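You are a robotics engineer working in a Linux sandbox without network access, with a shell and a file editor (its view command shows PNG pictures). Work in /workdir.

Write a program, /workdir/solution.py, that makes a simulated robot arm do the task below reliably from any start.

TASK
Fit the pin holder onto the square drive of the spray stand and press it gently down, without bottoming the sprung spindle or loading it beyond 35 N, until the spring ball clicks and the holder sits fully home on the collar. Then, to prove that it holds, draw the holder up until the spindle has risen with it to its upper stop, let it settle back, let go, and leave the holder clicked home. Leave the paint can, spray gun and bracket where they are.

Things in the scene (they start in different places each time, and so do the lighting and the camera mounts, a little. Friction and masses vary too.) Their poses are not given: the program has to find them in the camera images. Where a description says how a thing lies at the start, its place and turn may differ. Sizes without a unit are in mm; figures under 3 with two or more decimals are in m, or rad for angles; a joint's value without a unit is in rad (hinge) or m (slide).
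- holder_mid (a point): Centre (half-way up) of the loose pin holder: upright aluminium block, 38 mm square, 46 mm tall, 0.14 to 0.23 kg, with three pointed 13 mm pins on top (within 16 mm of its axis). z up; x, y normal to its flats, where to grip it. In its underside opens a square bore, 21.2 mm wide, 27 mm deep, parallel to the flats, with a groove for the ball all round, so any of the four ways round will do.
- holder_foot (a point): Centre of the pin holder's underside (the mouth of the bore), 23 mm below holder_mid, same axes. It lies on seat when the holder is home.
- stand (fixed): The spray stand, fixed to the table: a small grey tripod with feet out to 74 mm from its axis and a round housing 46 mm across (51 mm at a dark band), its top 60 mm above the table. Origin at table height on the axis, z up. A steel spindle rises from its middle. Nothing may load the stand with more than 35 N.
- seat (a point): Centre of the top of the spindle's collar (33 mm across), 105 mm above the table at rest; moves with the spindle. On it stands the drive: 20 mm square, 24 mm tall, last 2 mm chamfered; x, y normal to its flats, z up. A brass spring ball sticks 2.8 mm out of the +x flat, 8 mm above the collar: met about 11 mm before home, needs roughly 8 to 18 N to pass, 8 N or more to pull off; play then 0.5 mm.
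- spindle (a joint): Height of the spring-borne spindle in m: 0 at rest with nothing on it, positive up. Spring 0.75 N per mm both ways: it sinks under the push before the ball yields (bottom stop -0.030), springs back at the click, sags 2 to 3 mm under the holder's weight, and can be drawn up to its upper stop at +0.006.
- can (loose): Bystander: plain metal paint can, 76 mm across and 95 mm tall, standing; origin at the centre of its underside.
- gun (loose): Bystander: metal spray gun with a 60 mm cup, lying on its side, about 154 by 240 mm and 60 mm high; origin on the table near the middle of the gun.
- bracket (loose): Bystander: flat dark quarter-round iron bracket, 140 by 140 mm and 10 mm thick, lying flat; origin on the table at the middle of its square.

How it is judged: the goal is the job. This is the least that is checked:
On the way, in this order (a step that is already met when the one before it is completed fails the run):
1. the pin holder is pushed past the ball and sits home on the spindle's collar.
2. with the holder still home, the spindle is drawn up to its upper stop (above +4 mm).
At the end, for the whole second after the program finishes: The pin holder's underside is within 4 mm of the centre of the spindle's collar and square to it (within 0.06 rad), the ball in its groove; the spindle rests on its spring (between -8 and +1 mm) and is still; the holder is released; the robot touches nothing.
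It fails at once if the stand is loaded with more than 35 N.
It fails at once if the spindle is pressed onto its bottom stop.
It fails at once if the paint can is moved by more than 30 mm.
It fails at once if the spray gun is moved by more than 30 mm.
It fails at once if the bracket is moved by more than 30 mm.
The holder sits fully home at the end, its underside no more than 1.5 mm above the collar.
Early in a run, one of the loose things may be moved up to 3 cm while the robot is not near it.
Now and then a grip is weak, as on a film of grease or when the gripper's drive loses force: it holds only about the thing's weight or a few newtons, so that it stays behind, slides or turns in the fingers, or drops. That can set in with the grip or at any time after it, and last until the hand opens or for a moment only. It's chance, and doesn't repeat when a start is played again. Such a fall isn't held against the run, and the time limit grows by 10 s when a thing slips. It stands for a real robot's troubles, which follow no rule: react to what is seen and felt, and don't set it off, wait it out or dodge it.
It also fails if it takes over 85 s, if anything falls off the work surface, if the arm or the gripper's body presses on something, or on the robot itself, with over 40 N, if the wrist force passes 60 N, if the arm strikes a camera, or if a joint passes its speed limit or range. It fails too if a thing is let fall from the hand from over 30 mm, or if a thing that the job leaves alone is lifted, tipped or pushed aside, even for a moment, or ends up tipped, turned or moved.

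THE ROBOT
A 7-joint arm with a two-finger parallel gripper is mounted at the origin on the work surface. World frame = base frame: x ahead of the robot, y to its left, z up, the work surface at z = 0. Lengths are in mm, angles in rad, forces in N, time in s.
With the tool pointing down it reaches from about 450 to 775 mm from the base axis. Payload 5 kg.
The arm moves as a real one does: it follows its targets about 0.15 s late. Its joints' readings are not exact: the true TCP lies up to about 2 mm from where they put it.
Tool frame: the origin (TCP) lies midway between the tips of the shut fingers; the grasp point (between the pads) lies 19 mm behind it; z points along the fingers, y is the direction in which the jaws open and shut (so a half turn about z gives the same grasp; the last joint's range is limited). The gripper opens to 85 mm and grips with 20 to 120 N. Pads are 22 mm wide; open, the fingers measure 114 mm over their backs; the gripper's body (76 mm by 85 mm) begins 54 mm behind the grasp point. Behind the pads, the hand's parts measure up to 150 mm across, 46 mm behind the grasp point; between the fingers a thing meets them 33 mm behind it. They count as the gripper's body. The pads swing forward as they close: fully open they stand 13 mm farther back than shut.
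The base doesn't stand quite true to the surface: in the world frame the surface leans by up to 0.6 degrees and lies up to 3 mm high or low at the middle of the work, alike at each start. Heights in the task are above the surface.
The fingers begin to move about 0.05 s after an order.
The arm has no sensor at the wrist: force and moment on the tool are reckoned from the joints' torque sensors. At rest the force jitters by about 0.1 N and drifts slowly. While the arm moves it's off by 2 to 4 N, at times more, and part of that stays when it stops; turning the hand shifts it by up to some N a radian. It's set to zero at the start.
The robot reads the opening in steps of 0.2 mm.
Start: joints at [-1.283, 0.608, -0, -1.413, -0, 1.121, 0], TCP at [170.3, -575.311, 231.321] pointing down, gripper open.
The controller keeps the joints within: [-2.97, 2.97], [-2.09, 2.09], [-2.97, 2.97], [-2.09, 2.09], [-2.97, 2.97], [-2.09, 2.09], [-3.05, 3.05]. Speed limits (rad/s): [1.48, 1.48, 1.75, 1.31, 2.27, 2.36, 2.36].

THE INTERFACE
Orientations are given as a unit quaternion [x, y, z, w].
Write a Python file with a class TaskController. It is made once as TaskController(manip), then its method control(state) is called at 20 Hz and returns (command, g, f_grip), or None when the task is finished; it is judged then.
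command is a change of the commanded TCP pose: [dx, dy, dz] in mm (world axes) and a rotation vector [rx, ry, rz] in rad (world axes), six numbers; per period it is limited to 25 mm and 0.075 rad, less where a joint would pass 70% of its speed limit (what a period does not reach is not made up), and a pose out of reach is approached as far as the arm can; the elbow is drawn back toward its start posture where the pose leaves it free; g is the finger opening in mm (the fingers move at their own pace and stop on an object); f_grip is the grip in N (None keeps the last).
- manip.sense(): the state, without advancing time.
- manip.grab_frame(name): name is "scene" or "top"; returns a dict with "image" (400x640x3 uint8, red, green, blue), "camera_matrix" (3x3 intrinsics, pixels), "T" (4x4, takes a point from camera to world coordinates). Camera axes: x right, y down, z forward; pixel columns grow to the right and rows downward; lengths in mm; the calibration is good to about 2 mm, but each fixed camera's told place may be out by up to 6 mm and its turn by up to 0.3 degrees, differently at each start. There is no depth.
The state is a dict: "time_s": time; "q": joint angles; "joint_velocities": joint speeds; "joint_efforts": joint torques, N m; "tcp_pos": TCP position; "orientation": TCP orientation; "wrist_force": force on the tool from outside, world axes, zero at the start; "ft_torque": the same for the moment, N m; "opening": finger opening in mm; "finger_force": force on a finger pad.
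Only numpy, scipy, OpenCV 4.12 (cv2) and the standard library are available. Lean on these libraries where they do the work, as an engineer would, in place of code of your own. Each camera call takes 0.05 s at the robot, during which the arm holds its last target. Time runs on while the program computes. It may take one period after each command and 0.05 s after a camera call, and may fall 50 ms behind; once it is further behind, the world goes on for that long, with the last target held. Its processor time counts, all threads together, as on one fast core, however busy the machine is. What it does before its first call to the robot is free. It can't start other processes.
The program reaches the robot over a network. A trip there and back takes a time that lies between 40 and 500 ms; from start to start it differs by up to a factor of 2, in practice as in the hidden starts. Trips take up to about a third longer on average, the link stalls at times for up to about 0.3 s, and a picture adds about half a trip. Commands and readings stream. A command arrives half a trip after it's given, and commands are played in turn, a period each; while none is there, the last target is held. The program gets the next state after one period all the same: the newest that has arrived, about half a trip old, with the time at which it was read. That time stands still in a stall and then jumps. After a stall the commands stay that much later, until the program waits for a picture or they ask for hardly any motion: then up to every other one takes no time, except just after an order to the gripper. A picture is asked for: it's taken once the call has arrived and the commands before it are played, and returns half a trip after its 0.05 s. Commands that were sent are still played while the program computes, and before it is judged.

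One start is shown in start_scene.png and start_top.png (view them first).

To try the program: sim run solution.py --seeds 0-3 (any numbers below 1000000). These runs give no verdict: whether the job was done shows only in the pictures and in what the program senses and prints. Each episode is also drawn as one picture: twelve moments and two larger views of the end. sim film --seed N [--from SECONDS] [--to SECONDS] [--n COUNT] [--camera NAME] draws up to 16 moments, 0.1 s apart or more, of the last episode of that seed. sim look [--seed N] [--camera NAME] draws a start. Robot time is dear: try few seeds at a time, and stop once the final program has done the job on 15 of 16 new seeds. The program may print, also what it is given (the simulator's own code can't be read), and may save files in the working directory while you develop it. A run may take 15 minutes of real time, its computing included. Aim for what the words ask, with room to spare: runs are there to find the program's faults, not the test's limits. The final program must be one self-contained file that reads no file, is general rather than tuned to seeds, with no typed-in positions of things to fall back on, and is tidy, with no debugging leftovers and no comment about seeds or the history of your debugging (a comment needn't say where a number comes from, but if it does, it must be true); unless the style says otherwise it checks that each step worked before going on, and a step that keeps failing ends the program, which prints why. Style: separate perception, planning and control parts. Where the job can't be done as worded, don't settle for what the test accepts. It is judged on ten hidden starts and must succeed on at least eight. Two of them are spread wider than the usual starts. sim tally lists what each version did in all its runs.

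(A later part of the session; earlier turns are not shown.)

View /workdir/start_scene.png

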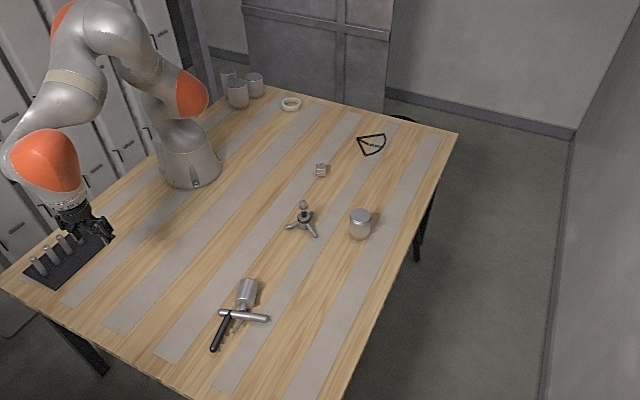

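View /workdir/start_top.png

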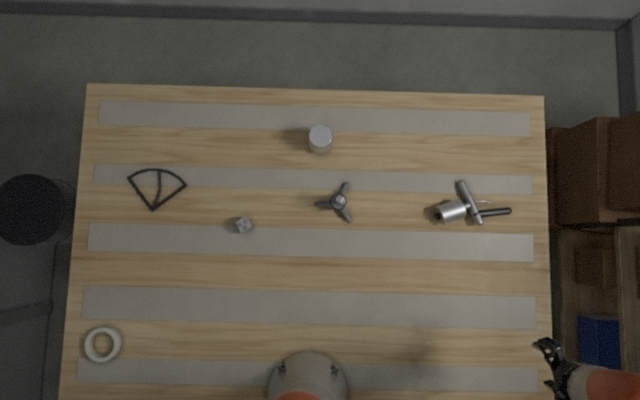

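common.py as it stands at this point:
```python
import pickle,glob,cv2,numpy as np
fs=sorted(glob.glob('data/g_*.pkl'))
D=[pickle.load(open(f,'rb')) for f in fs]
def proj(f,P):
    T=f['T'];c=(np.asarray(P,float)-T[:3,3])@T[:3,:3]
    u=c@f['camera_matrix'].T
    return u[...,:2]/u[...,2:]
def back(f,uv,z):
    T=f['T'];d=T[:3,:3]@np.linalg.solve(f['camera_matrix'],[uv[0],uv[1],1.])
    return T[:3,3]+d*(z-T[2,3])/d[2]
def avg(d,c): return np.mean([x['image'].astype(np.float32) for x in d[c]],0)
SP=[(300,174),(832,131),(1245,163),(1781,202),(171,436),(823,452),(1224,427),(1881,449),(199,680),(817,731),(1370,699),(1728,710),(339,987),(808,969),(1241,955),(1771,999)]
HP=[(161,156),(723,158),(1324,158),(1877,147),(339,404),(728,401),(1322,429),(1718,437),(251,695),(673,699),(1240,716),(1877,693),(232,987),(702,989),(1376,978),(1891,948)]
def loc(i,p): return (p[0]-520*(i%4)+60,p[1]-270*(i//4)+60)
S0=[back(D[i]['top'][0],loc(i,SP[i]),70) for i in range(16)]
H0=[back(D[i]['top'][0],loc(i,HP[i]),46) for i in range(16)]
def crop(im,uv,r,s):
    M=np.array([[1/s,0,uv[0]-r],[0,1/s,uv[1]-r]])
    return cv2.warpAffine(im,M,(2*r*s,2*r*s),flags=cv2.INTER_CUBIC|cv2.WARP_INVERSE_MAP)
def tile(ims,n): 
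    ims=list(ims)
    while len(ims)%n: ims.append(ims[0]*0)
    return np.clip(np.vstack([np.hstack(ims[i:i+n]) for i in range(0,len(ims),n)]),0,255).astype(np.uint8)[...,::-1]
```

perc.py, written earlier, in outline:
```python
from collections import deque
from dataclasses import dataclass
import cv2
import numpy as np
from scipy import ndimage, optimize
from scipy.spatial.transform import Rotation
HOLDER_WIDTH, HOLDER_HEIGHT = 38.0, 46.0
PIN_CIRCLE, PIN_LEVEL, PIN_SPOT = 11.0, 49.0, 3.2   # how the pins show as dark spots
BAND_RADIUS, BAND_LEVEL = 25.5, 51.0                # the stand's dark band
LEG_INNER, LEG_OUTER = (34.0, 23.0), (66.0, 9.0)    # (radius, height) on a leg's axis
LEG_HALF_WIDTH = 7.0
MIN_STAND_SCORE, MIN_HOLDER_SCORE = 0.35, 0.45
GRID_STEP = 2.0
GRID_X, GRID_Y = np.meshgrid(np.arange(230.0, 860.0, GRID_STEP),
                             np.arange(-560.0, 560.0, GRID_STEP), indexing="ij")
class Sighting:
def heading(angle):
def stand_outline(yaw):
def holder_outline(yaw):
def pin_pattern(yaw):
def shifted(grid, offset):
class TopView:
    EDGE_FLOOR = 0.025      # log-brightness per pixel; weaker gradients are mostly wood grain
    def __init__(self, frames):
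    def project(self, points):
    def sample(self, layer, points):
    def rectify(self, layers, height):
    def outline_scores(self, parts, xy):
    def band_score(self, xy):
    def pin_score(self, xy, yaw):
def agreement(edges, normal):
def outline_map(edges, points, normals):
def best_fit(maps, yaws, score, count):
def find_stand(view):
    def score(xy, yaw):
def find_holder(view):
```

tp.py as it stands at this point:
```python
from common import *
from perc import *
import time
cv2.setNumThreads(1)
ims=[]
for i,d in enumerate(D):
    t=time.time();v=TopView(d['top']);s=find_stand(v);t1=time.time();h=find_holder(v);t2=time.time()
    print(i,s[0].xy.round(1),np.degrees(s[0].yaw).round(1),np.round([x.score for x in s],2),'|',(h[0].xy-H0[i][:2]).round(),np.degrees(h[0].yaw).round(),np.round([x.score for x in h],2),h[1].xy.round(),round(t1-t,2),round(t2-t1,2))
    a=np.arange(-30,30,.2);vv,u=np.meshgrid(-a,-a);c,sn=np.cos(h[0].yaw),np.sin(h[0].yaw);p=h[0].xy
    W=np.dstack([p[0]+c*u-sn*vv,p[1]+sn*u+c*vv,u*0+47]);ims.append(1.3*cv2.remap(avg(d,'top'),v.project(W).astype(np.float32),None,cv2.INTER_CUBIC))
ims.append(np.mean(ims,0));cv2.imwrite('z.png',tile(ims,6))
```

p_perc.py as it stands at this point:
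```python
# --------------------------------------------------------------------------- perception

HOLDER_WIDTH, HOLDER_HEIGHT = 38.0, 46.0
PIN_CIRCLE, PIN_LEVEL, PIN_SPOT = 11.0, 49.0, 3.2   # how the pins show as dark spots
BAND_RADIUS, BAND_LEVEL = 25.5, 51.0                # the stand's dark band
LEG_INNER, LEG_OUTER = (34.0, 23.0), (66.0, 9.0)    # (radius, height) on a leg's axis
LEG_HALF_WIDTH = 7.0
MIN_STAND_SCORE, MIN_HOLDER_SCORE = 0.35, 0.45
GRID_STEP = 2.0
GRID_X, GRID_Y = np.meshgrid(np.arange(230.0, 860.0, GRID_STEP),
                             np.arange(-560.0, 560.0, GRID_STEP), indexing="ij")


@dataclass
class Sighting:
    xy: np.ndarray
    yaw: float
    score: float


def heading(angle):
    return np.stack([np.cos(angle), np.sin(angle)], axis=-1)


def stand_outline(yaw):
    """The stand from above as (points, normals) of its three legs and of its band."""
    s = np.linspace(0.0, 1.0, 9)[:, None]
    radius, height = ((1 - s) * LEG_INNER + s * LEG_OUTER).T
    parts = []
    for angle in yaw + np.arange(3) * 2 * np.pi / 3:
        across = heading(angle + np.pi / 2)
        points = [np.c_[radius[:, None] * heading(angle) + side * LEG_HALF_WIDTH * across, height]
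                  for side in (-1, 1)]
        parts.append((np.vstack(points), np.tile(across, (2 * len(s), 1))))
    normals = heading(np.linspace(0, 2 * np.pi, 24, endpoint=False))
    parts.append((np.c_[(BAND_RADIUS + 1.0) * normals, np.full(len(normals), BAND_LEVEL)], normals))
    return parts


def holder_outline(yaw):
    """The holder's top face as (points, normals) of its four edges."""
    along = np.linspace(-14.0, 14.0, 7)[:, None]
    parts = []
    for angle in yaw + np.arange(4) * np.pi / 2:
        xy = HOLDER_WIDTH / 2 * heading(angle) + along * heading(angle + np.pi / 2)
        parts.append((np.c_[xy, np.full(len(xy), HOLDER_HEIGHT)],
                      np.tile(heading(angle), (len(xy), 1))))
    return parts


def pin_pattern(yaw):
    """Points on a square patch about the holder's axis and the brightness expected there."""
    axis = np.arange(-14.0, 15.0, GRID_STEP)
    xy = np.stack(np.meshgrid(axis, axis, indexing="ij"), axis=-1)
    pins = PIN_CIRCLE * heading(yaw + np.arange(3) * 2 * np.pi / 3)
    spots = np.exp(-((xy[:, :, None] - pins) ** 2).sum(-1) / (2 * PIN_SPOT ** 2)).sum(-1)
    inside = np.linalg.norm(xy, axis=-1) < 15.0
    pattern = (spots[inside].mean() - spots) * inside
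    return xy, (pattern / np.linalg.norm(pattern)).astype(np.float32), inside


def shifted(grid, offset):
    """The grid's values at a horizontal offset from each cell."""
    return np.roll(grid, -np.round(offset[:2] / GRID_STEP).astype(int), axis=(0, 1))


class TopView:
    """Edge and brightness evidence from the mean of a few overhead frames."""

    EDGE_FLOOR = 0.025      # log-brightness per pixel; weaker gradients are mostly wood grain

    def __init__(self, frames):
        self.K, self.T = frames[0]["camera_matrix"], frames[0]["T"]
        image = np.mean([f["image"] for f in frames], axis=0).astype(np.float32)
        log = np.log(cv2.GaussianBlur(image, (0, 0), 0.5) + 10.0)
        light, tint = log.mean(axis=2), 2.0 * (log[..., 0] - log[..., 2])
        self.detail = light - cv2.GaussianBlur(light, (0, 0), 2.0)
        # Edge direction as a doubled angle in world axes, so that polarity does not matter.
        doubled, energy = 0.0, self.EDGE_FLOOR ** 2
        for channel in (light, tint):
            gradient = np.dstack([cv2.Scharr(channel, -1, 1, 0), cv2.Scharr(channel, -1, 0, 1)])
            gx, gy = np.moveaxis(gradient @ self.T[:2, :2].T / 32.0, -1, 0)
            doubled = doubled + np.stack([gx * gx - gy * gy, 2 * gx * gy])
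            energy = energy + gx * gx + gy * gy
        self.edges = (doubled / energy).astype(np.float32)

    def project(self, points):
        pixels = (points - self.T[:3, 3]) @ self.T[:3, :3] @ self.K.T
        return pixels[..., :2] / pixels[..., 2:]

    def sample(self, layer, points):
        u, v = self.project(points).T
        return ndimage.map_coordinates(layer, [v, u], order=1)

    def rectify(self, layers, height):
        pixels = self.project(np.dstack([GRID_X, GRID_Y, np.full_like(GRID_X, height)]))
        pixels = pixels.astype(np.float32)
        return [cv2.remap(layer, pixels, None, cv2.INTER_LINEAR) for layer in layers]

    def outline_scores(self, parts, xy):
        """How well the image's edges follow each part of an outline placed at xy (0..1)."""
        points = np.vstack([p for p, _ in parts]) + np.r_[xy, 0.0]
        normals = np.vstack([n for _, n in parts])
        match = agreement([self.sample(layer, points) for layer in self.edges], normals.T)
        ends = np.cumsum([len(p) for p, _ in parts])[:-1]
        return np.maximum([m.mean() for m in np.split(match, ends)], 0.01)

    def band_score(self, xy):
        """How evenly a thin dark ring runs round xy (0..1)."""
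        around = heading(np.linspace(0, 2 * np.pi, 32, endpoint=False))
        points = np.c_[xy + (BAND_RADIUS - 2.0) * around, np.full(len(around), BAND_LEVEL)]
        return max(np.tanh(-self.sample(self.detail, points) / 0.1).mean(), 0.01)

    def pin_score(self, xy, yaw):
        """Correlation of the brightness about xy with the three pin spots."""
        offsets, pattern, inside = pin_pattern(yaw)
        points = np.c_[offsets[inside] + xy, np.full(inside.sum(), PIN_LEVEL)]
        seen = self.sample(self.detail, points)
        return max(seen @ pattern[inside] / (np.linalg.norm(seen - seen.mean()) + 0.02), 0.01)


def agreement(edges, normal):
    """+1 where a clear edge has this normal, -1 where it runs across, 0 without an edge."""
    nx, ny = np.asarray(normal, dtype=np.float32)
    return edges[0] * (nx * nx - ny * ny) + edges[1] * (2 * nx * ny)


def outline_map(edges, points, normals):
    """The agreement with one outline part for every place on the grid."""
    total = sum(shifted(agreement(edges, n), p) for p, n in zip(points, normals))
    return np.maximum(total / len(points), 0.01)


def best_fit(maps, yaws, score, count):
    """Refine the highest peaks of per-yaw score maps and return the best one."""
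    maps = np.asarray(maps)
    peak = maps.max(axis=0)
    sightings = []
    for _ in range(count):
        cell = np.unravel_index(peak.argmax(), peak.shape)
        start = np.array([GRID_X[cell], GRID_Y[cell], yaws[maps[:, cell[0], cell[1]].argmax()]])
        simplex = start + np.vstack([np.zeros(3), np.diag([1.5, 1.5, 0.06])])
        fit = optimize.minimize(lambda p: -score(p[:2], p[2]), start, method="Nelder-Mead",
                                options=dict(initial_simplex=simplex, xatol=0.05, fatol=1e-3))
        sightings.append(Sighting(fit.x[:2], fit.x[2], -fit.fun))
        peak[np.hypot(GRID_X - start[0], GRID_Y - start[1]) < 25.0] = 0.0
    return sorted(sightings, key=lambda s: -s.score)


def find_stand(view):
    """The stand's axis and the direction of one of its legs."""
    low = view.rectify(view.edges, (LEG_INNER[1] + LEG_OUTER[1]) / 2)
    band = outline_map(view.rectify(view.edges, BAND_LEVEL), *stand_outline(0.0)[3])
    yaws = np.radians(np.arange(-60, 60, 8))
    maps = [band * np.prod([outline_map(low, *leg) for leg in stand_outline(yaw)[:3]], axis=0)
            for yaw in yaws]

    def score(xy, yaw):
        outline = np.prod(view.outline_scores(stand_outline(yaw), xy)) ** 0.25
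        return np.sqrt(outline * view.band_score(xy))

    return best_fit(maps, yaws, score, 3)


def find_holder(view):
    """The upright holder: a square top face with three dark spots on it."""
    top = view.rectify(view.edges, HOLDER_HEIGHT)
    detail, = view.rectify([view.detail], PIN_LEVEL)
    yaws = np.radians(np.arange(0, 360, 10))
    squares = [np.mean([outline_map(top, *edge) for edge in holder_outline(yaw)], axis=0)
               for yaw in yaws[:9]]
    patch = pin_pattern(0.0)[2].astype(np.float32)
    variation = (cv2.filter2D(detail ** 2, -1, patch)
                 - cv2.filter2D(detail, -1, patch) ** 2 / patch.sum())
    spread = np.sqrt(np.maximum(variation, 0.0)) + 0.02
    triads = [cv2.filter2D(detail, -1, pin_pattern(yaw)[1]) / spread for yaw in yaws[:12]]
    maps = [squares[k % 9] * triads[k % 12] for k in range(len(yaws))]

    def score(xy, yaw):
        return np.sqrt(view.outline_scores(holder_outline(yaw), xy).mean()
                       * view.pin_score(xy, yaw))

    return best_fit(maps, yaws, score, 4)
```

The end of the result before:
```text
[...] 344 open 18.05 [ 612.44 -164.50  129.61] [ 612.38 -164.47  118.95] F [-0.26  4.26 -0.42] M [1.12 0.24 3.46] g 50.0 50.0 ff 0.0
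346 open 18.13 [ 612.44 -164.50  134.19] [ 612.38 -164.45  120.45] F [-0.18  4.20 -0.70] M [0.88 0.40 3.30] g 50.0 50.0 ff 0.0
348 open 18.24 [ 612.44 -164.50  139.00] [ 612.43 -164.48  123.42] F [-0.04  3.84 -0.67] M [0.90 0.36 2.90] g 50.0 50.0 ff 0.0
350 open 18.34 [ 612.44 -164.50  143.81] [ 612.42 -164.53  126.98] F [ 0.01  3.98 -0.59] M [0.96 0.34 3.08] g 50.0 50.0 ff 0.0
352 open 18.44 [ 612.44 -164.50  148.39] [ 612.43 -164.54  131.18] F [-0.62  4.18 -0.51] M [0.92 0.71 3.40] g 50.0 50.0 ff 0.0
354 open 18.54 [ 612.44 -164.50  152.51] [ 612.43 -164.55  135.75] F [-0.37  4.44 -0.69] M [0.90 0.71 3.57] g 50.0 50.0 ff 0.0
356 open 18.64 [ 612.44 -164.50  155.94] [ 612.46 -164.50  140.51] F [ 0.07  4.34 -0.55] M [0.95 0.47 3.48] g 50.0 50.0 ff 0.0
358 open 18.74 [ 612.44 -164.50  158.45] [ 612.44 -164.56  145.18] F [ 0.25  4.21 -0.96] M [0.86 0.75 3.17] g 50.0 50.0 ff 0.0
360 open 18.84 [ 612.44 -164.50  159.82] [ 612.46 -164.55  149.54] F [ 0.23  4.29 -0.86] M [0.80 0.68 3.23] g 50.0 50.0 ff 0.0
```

```bash
cd /workdir; mkdir -p looks; for s in $(seq 100 163); do sim look --seed $s --camera top >/dev/null; mv pics/look_$s.png looks/; done
cat > tl.py <<'E'
from common import *
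from perc import *
import sys
f0=D[1]['top'][0]; T=np.array([[0,-.9907,.1345,452],[-1,0,0,0],[0,-.1345,-.9907,1270],[0,0,0,1.]])
ims=[];R=[]
for fn in sorted(glob.glob('looks/*.png')):
    im=cv2.imread(fn)[...,::-1]; v=TopView([dict(f0,image=im,T=T)]);s=find_stand(v);h=find_holder(v)
    R.append([s[0].score,s[1].score,h[0].score,h[1].score,*s[0].xy,np.degrees(s[0].yaw),*h[0].xy])
    a=np.hstack([crop(im,v.project(np.r_[x[0].xy,48]),30,2) for x in (s,h)]).astype(np.float32)*1.3
    cv2.putText(a,'%s %.2f/%.2f  %.2f/%.2f'%(fn[-7:-4],*R[-1][:4]),(2,12),0,.42,(255,0,0));ims.append(a)
cv2.imwrite('z.png',tile(ims,8));R=np.array(R);print(R.min(0).round(2),R.max(0).round(2),sep='\n');print(np.sort(R[:,2]-R[:,3]).round(2)[:10],np.sort(R[:,0]-R[:,1]).round(2)[:10])
E
python3 tl.py
```

View /workdir/z.png

```text
mv: cannot stat 'pics/look_100.png': No such file or directory
mv: cannot stat 'pics/look_101.png': No such file or directory
mv: cannot stat 'pics/look_102.png': No such file or directory
mv: cannot stat 'pics/look_103.png': No such file or directory
mv: cannot stat 'pics/look_104.png': No such file or directory
mv: cannot stat 'pics/look_105.png': No such file or directory
mv: cannot stat 'pics/look_106.png': No such file or directory
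mv: cannot stat 'pics/look_107.png': No such file or directory
mv: cannot stat 'pics/look_108.png': No such file or directory
mv: cannot stat 'pics/look_109.png': No such file or directory
mv: cannot stat 'pics/look_110.png': No such file or directory
mv: cannot stat 'pics/look_111.png': No such file or directory
mv: cannot stat 'pics/look_112.png': No such file or directory
mv: cannot stat 'pics/look_113.png': No such file or directory
mv: cannot stat 'pics/look_114.png': No such file or directory
mv: cannot stat 'pics/look_115.png': No such file or directory
mv: cannot stat 'pics/look_116.png': No such file or directory
mv: cannot stat 'pics/look_117.png': No such file or directory
mv: cannot stat 'pics/look_118.png': No such file or directory
mv: cannot stat 'pics/look_119.png': No such file or directory
mv: cannot stat 'pics/look_120.png': No such file or directory
mv: cannot stat 'pics/look_121.png': No such file or directory
mv: cannot stat 'pics/look_122.png': No such file or directory
mv: cannot stat 'pics/look_123.png': No such file or directory
mv: cannot stat 'pics/look_124.png': No such file or directory
mv: cannot stat 'pics/look_125.png': No such file or directory
mv: cannot stat 'pics/look_126.png': No such file or directory
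mv: cannot stat 'pics/look_127.png': No such file or directory
mv: cannot stat 'pics/look_128.png': No such file or directory
mv: cannot stat 'pics/look_129.png': No such file or directory
mv: cannot stat 'pics/look_130.png': No such file or directory
mv: cannot stat 'pics/look_131.png': No such file or directory
mv: cannot stat 'pics/look_132.png': No such file or directory
mv: cannot stat 'pics/look_133.png': No such file or directory
mv: cannot stat 'pics/look_134.png': No such file or directory
mv: cannot stat 'pics/look_135.png': No such file or directory
mv: cannot stat 'pics/look_136.png': No such file or directory
mv: cannot stat 'pics/look_137.png': No such file or directory
mv: cannot stat 'pics/look_138.png': No such file or directory
mv: cannot stat 'pics/look_139.png': No such file or directory
mv: cannot stat 'pics/look_140.png': No such file or directory
mv: cannot stat 'pics/look_141.png': No such file or directory
mv: cannot stat 'pics/look_142.png': No such file or directory
mv: cannot stat 'pics/look_143.png': No such file or directory
mv: cannot stat 'pics/look_144.png': No such file or directory
mv: cannot stat 'pics/look_145.png': No such file or directory
mv: cannot stat 'pics/look_146.png': No such file or directory
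mv: cannot stat 'pics/look_147.png': No such file or directory
mv: cannot stat 'pics/look_148.png': No such file or directory
mv: cannot stat 'pics/look_149.png': No such file or directory
mv: cannot stat 'pics/look_150.png': No such file or directory
mv: cannot stat 'pics/look_151.png': No such file or directory
mv: cannot stat 'pics/look_152.png': No such file or directory
mv: cannot stat 'pics/look_153.png': No such file or directory
mv: cannot stat 'pics/look_154.png': No such file or directory
mv: cannot stat 'pics/look_155.png': No such file or directory
mv: cannot stat 'pics/look_156.png': No such file or directory
mv: cannot stat 'pics/look_157.png': No such file or directory
mv: cannot stat 'pics/look_158.png': No such file or directory
mv: cannot stat 'pics/look_159.png': No such file or directory
mv: cannot stat 'pics/look_160.png': No such file or directory
mv: cannot stat 'pics/look_161.png': No such file or directory
mv: cannot stat 'pics/look_162.png': No such file or directory
mv: cannot stat 'pics/look_163.png': No such file or directory
Traceback (most recent call last):
  File "/workdir/tl.py", line 11, in <module>
    cv2.imwrite('z.png',tile(ims,8));R=np.array(R);print(R.min(0).round(2),R.max(0).round(2),sep='\n');print(np.sort(R[:,2]-R[:,3]).round(2)[:10],np.sort(R[:,0]-R[:,1]).round(2)[:10])
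                        ~~~~^^^^^^^
  File "/workdir/common.py", line 23, in tile
    return np.clip(np.vstack([np.hstack(ims[i:i+n]) for i in range(0,len(ims),n)]),0,255).astype(np.uint8)[...,::-1]
                   ~~~~~~~~~^^^^^^^^^^^^^^^^^^^^^^^^^^^^^^^^^^^^^^^^^^^^^^^^^^^^^^
ValueError: need at least one array to concatenate
```

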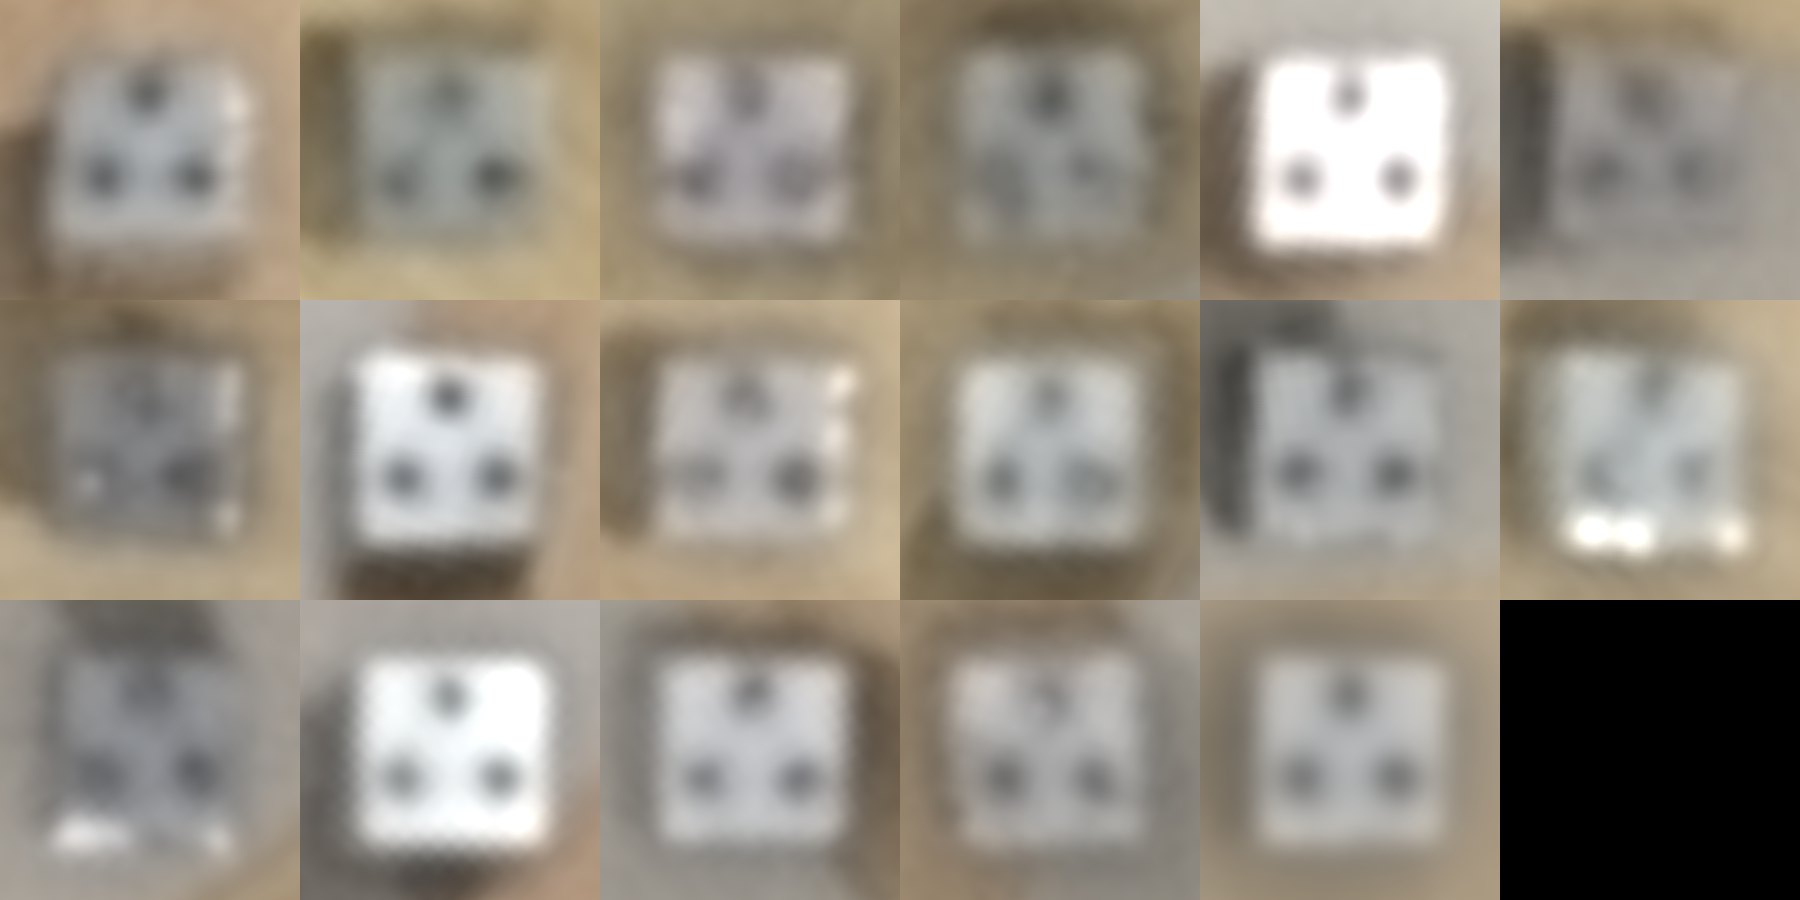

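```bash
cd /workdir; ls pics | head -80 | tr '\n' ' '; for f in pics/look_*.png; do n=${f#pics/look_}; n=${n%.png}; [ $n -gt 2 ] && mv $f looks/$(printf %03d $n).png; done; python3 tl.py
```

View /workdir/z.png

```text
film_17_1.png look_1.png look_10.png look_11.png look_12.png look_13.png look_14.png look_15.png look_16.png look_17.png look_18.png look_19.png look_2.png look_20.png look_21.png look_22.png look_23.png look_24.png look_25.png look_26.png look_27.png look_28.png look_29.png look_3.png look_30.png look_31.png look_32.png look_33.png look_34.png look_35.png look_36.png look_37.png look_38.png look_39.png look_4.png look_40.png look_41.png look_42.png look_43.png look_44.png look_45.png look_46.png look_47.png look_48.png look_49.png look_5.png look_50.png look_51.png look_52.png look_53.png look_54.png look_55.png look_56.png look_57.png look_58.png look_59.png look_6.png look_60.png look_61.png look_62.png look_63.png look_64.png look_65.png look_66.png look_7.png look_8.png look_9.png [ 4.6000e-01  3.0000e-02  5.5000e-01  4.8000e-01  4.2660e+02 -2.8630e+02
 -3.9820e+01  4.0562e+02 -3.0186e+02]
[8.1000e-01 4.4000e-01 9.2000e-01 6.2000e-01 7.0147e+02 2.8976e+02
 4.3310e+01 7.0857e+02 3.3222e+02]
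[0.02 0.04 0.12 0.13 0.16 0.17 0.19 0.2  0.22 0.23] [0.14 0.16 0.19 0.2  0.21 0.23 0.25 0.28 0.29 0.29]
```

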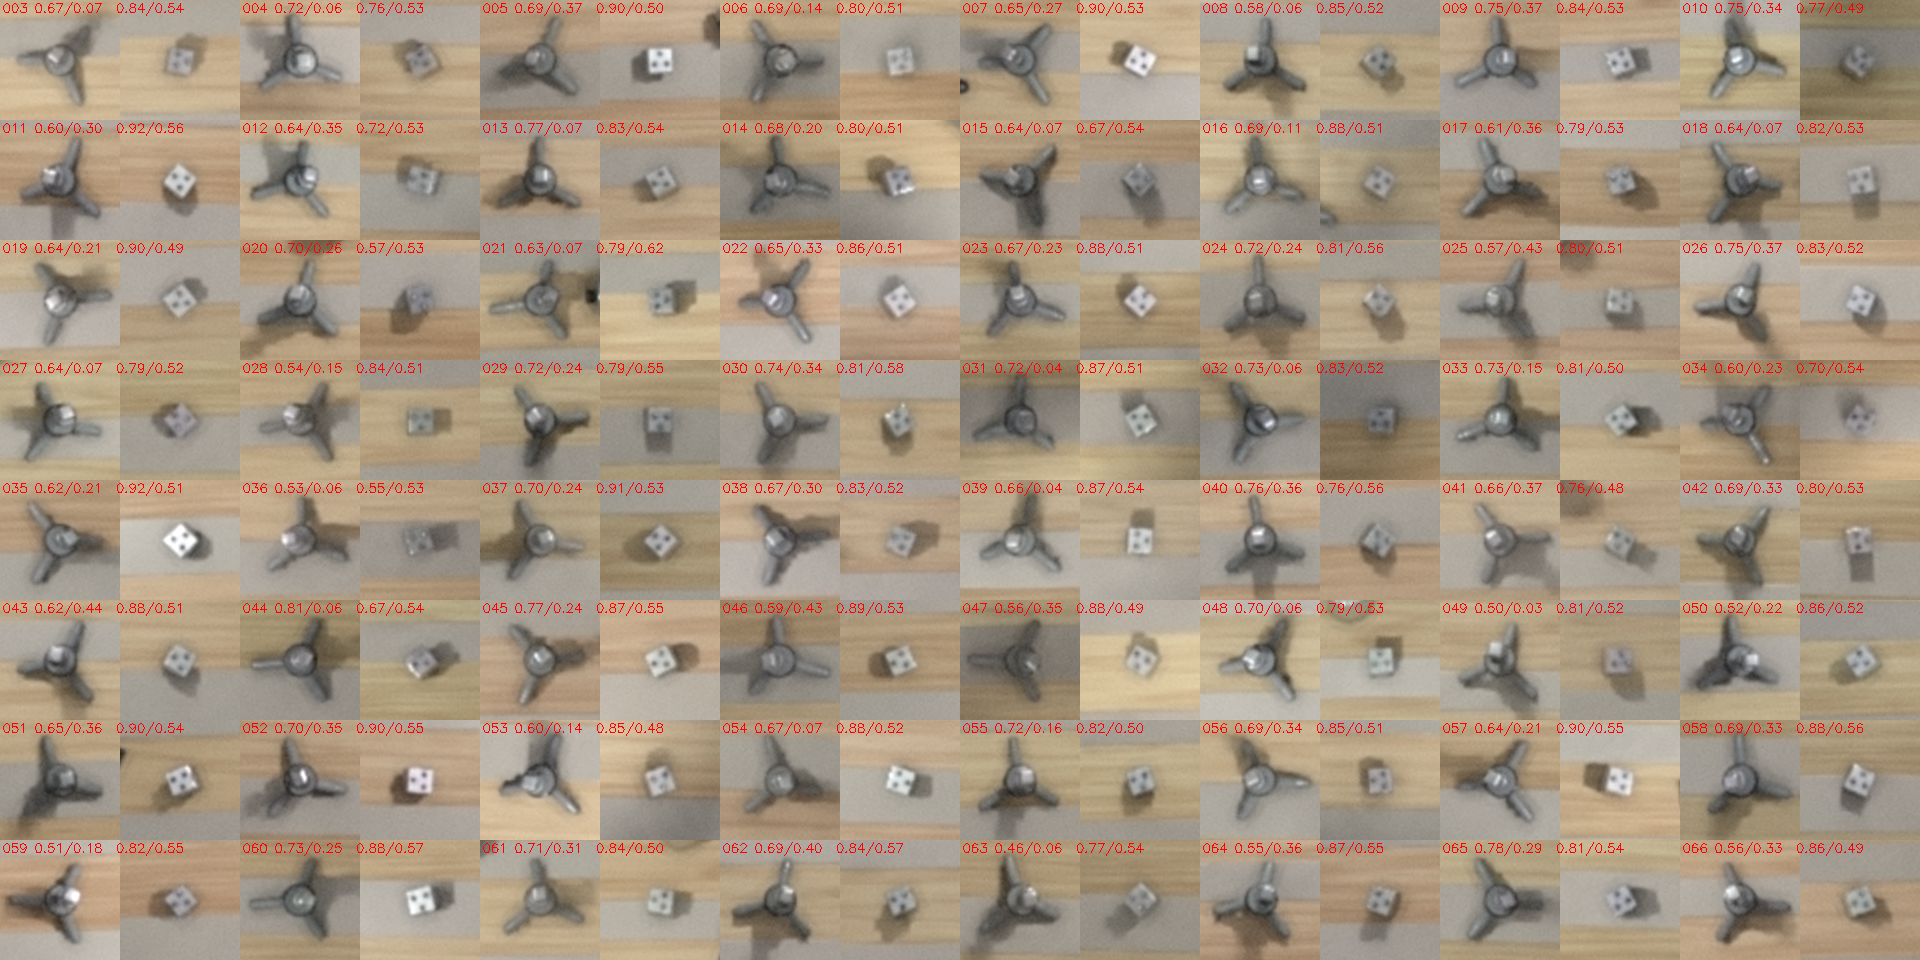

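```bash
cd /workdir; python3 - <<'E'
s=open('p_perc.py').read()
s=s.replace('''    def pin_score(self''','''    def solitude(self, xy):
        """Near 1 where plain table surrounds xy, lower amid the parts of a larger thing."""
        around = heading(np.linspace(0, 2 * np.pi, 40, endpoint=False))
        ring = np.vstack([xy + radius * around for radius in (32.0, 38.0, 44.0)])
        clutter = np.abs(self.sample(self.detail, np.c_[ring, np.full(len(ring), 30.0)])).mean()
        return 1.0 / (1.0 + (clutter / 0.08) ** 2)

    def pin_score(self''')
s=s.replace('''                       * view.pin_score(xy, yaw))

    return best_fit(maps, yaws, score, 4)''','''                       * view.pin_score(xy, yaw))

    found = best_fit(maps, yaws, score, 6)
    for sighting in found:
        sighting.score *= np.sqrt(view.solitude(sighting.xy))
    return sorted(found, key=lambda s: -s.score)''')
open('p_perc.py','w').write(s)
E
cat p_head.py p_perc.py > perc.py; python3 tl.py; python3 tp.py | cut -d'|' -f2
```

```text
[ 4.6000e-01  3.0000e-02  5.4000e-01  4.1000e-01  4.2660e+02 -2.8630e+02
 -3.9820e+01  4.0562e+02 -3.0186e+02]
[8.1000e-01 4.4000e-01 8.7000e-01 5.7000e-01 7.0147e+02 2.8976e+02
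 4.3310e+01 7.0857e+02 3.3222e+02]
[0.02 0.06 0.12 0.17 0.2  0.2  0.2  0.24 0.24 0.25] [0.14 0.16 0.19 0.2  0.21 0.23 0.25 0.28 0.29 0.29]
 [3. 5.] 82.0 [0.83 0.49 0.47 0.46 0.42 0.37] [693. -25.] 0.32 0.34
 [-4.  4.] 224.0 [0.79 0.47 0.47 0.47 0.46 0.41] [562. 152.] 0.33 0.34
 [-2.  4.] 291.0 [0.83 0.48 0.46 0.46 0.45 0.32] [ 697. -465.] 0.3 0.32
 [ 2. -1.] 157.0 [0.8  0.49 0.48 0.47 0.47 0.42] [736. 101.] 0.3 0.32
 [3. 0.] 20.0 [0.86 0.45 0.45 0.44 0.39 0.3 ] [707. -18.] 0.31 0.38
 [1. 2.] 187.0 [0.68 0.51 0.48 0.43 0.39 0.37] [516. -86.] 0.38 0.49
 [2. 1.] 187.0 [0.63 0.48 0.47 0.41 0.4  0.35] [ 597. -424.] 0.51 0.42
 [1. 2.] 107.0 [0.85 0.49 0.49 0.37 0.36 0.34] [ 512. -175.] 0.3 0.35
 [-1.  1.] 204.0 [0.82 0.39 0.39 0.34 0.34 0.33] [655. 469.] 0.36 0.53
 [-1.  1.] 303.0 [0.81 0.47 0.47 0.44 0.42 0.42] [591. 511.] 0.5 0.47
 [7. 3.] 173.0 [0.73 0.49 0.45 0.44 0.34 0.34] [512. 367.] 0.42 0.45
 [-2. -2.] 30.0 [0.78 0.54 0.45 0.43 0.42 0.38] [774. -54.] 0.34 0.3
 [ 5. -0.] 145.0 [0.66 0.51 0.5  0.39 0.37 0.33] [577. 440.] 0.27 0.32
 [-1.  0.] 135.0 [0.84 0.49 0.47 0.42 0.37 0.34] [519. -35.] 0.28 0.3
 [-3. -1.] 59.0 [0.85 0.47 0.45 0.45 0.44 0.4 ] [774. -35.] 0.28 0.31
 [-2. -1.] 107.0 [0.85 0.47 0.46 0.45 0.41 0.32] [431. 177.] 0.28 0.3
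```

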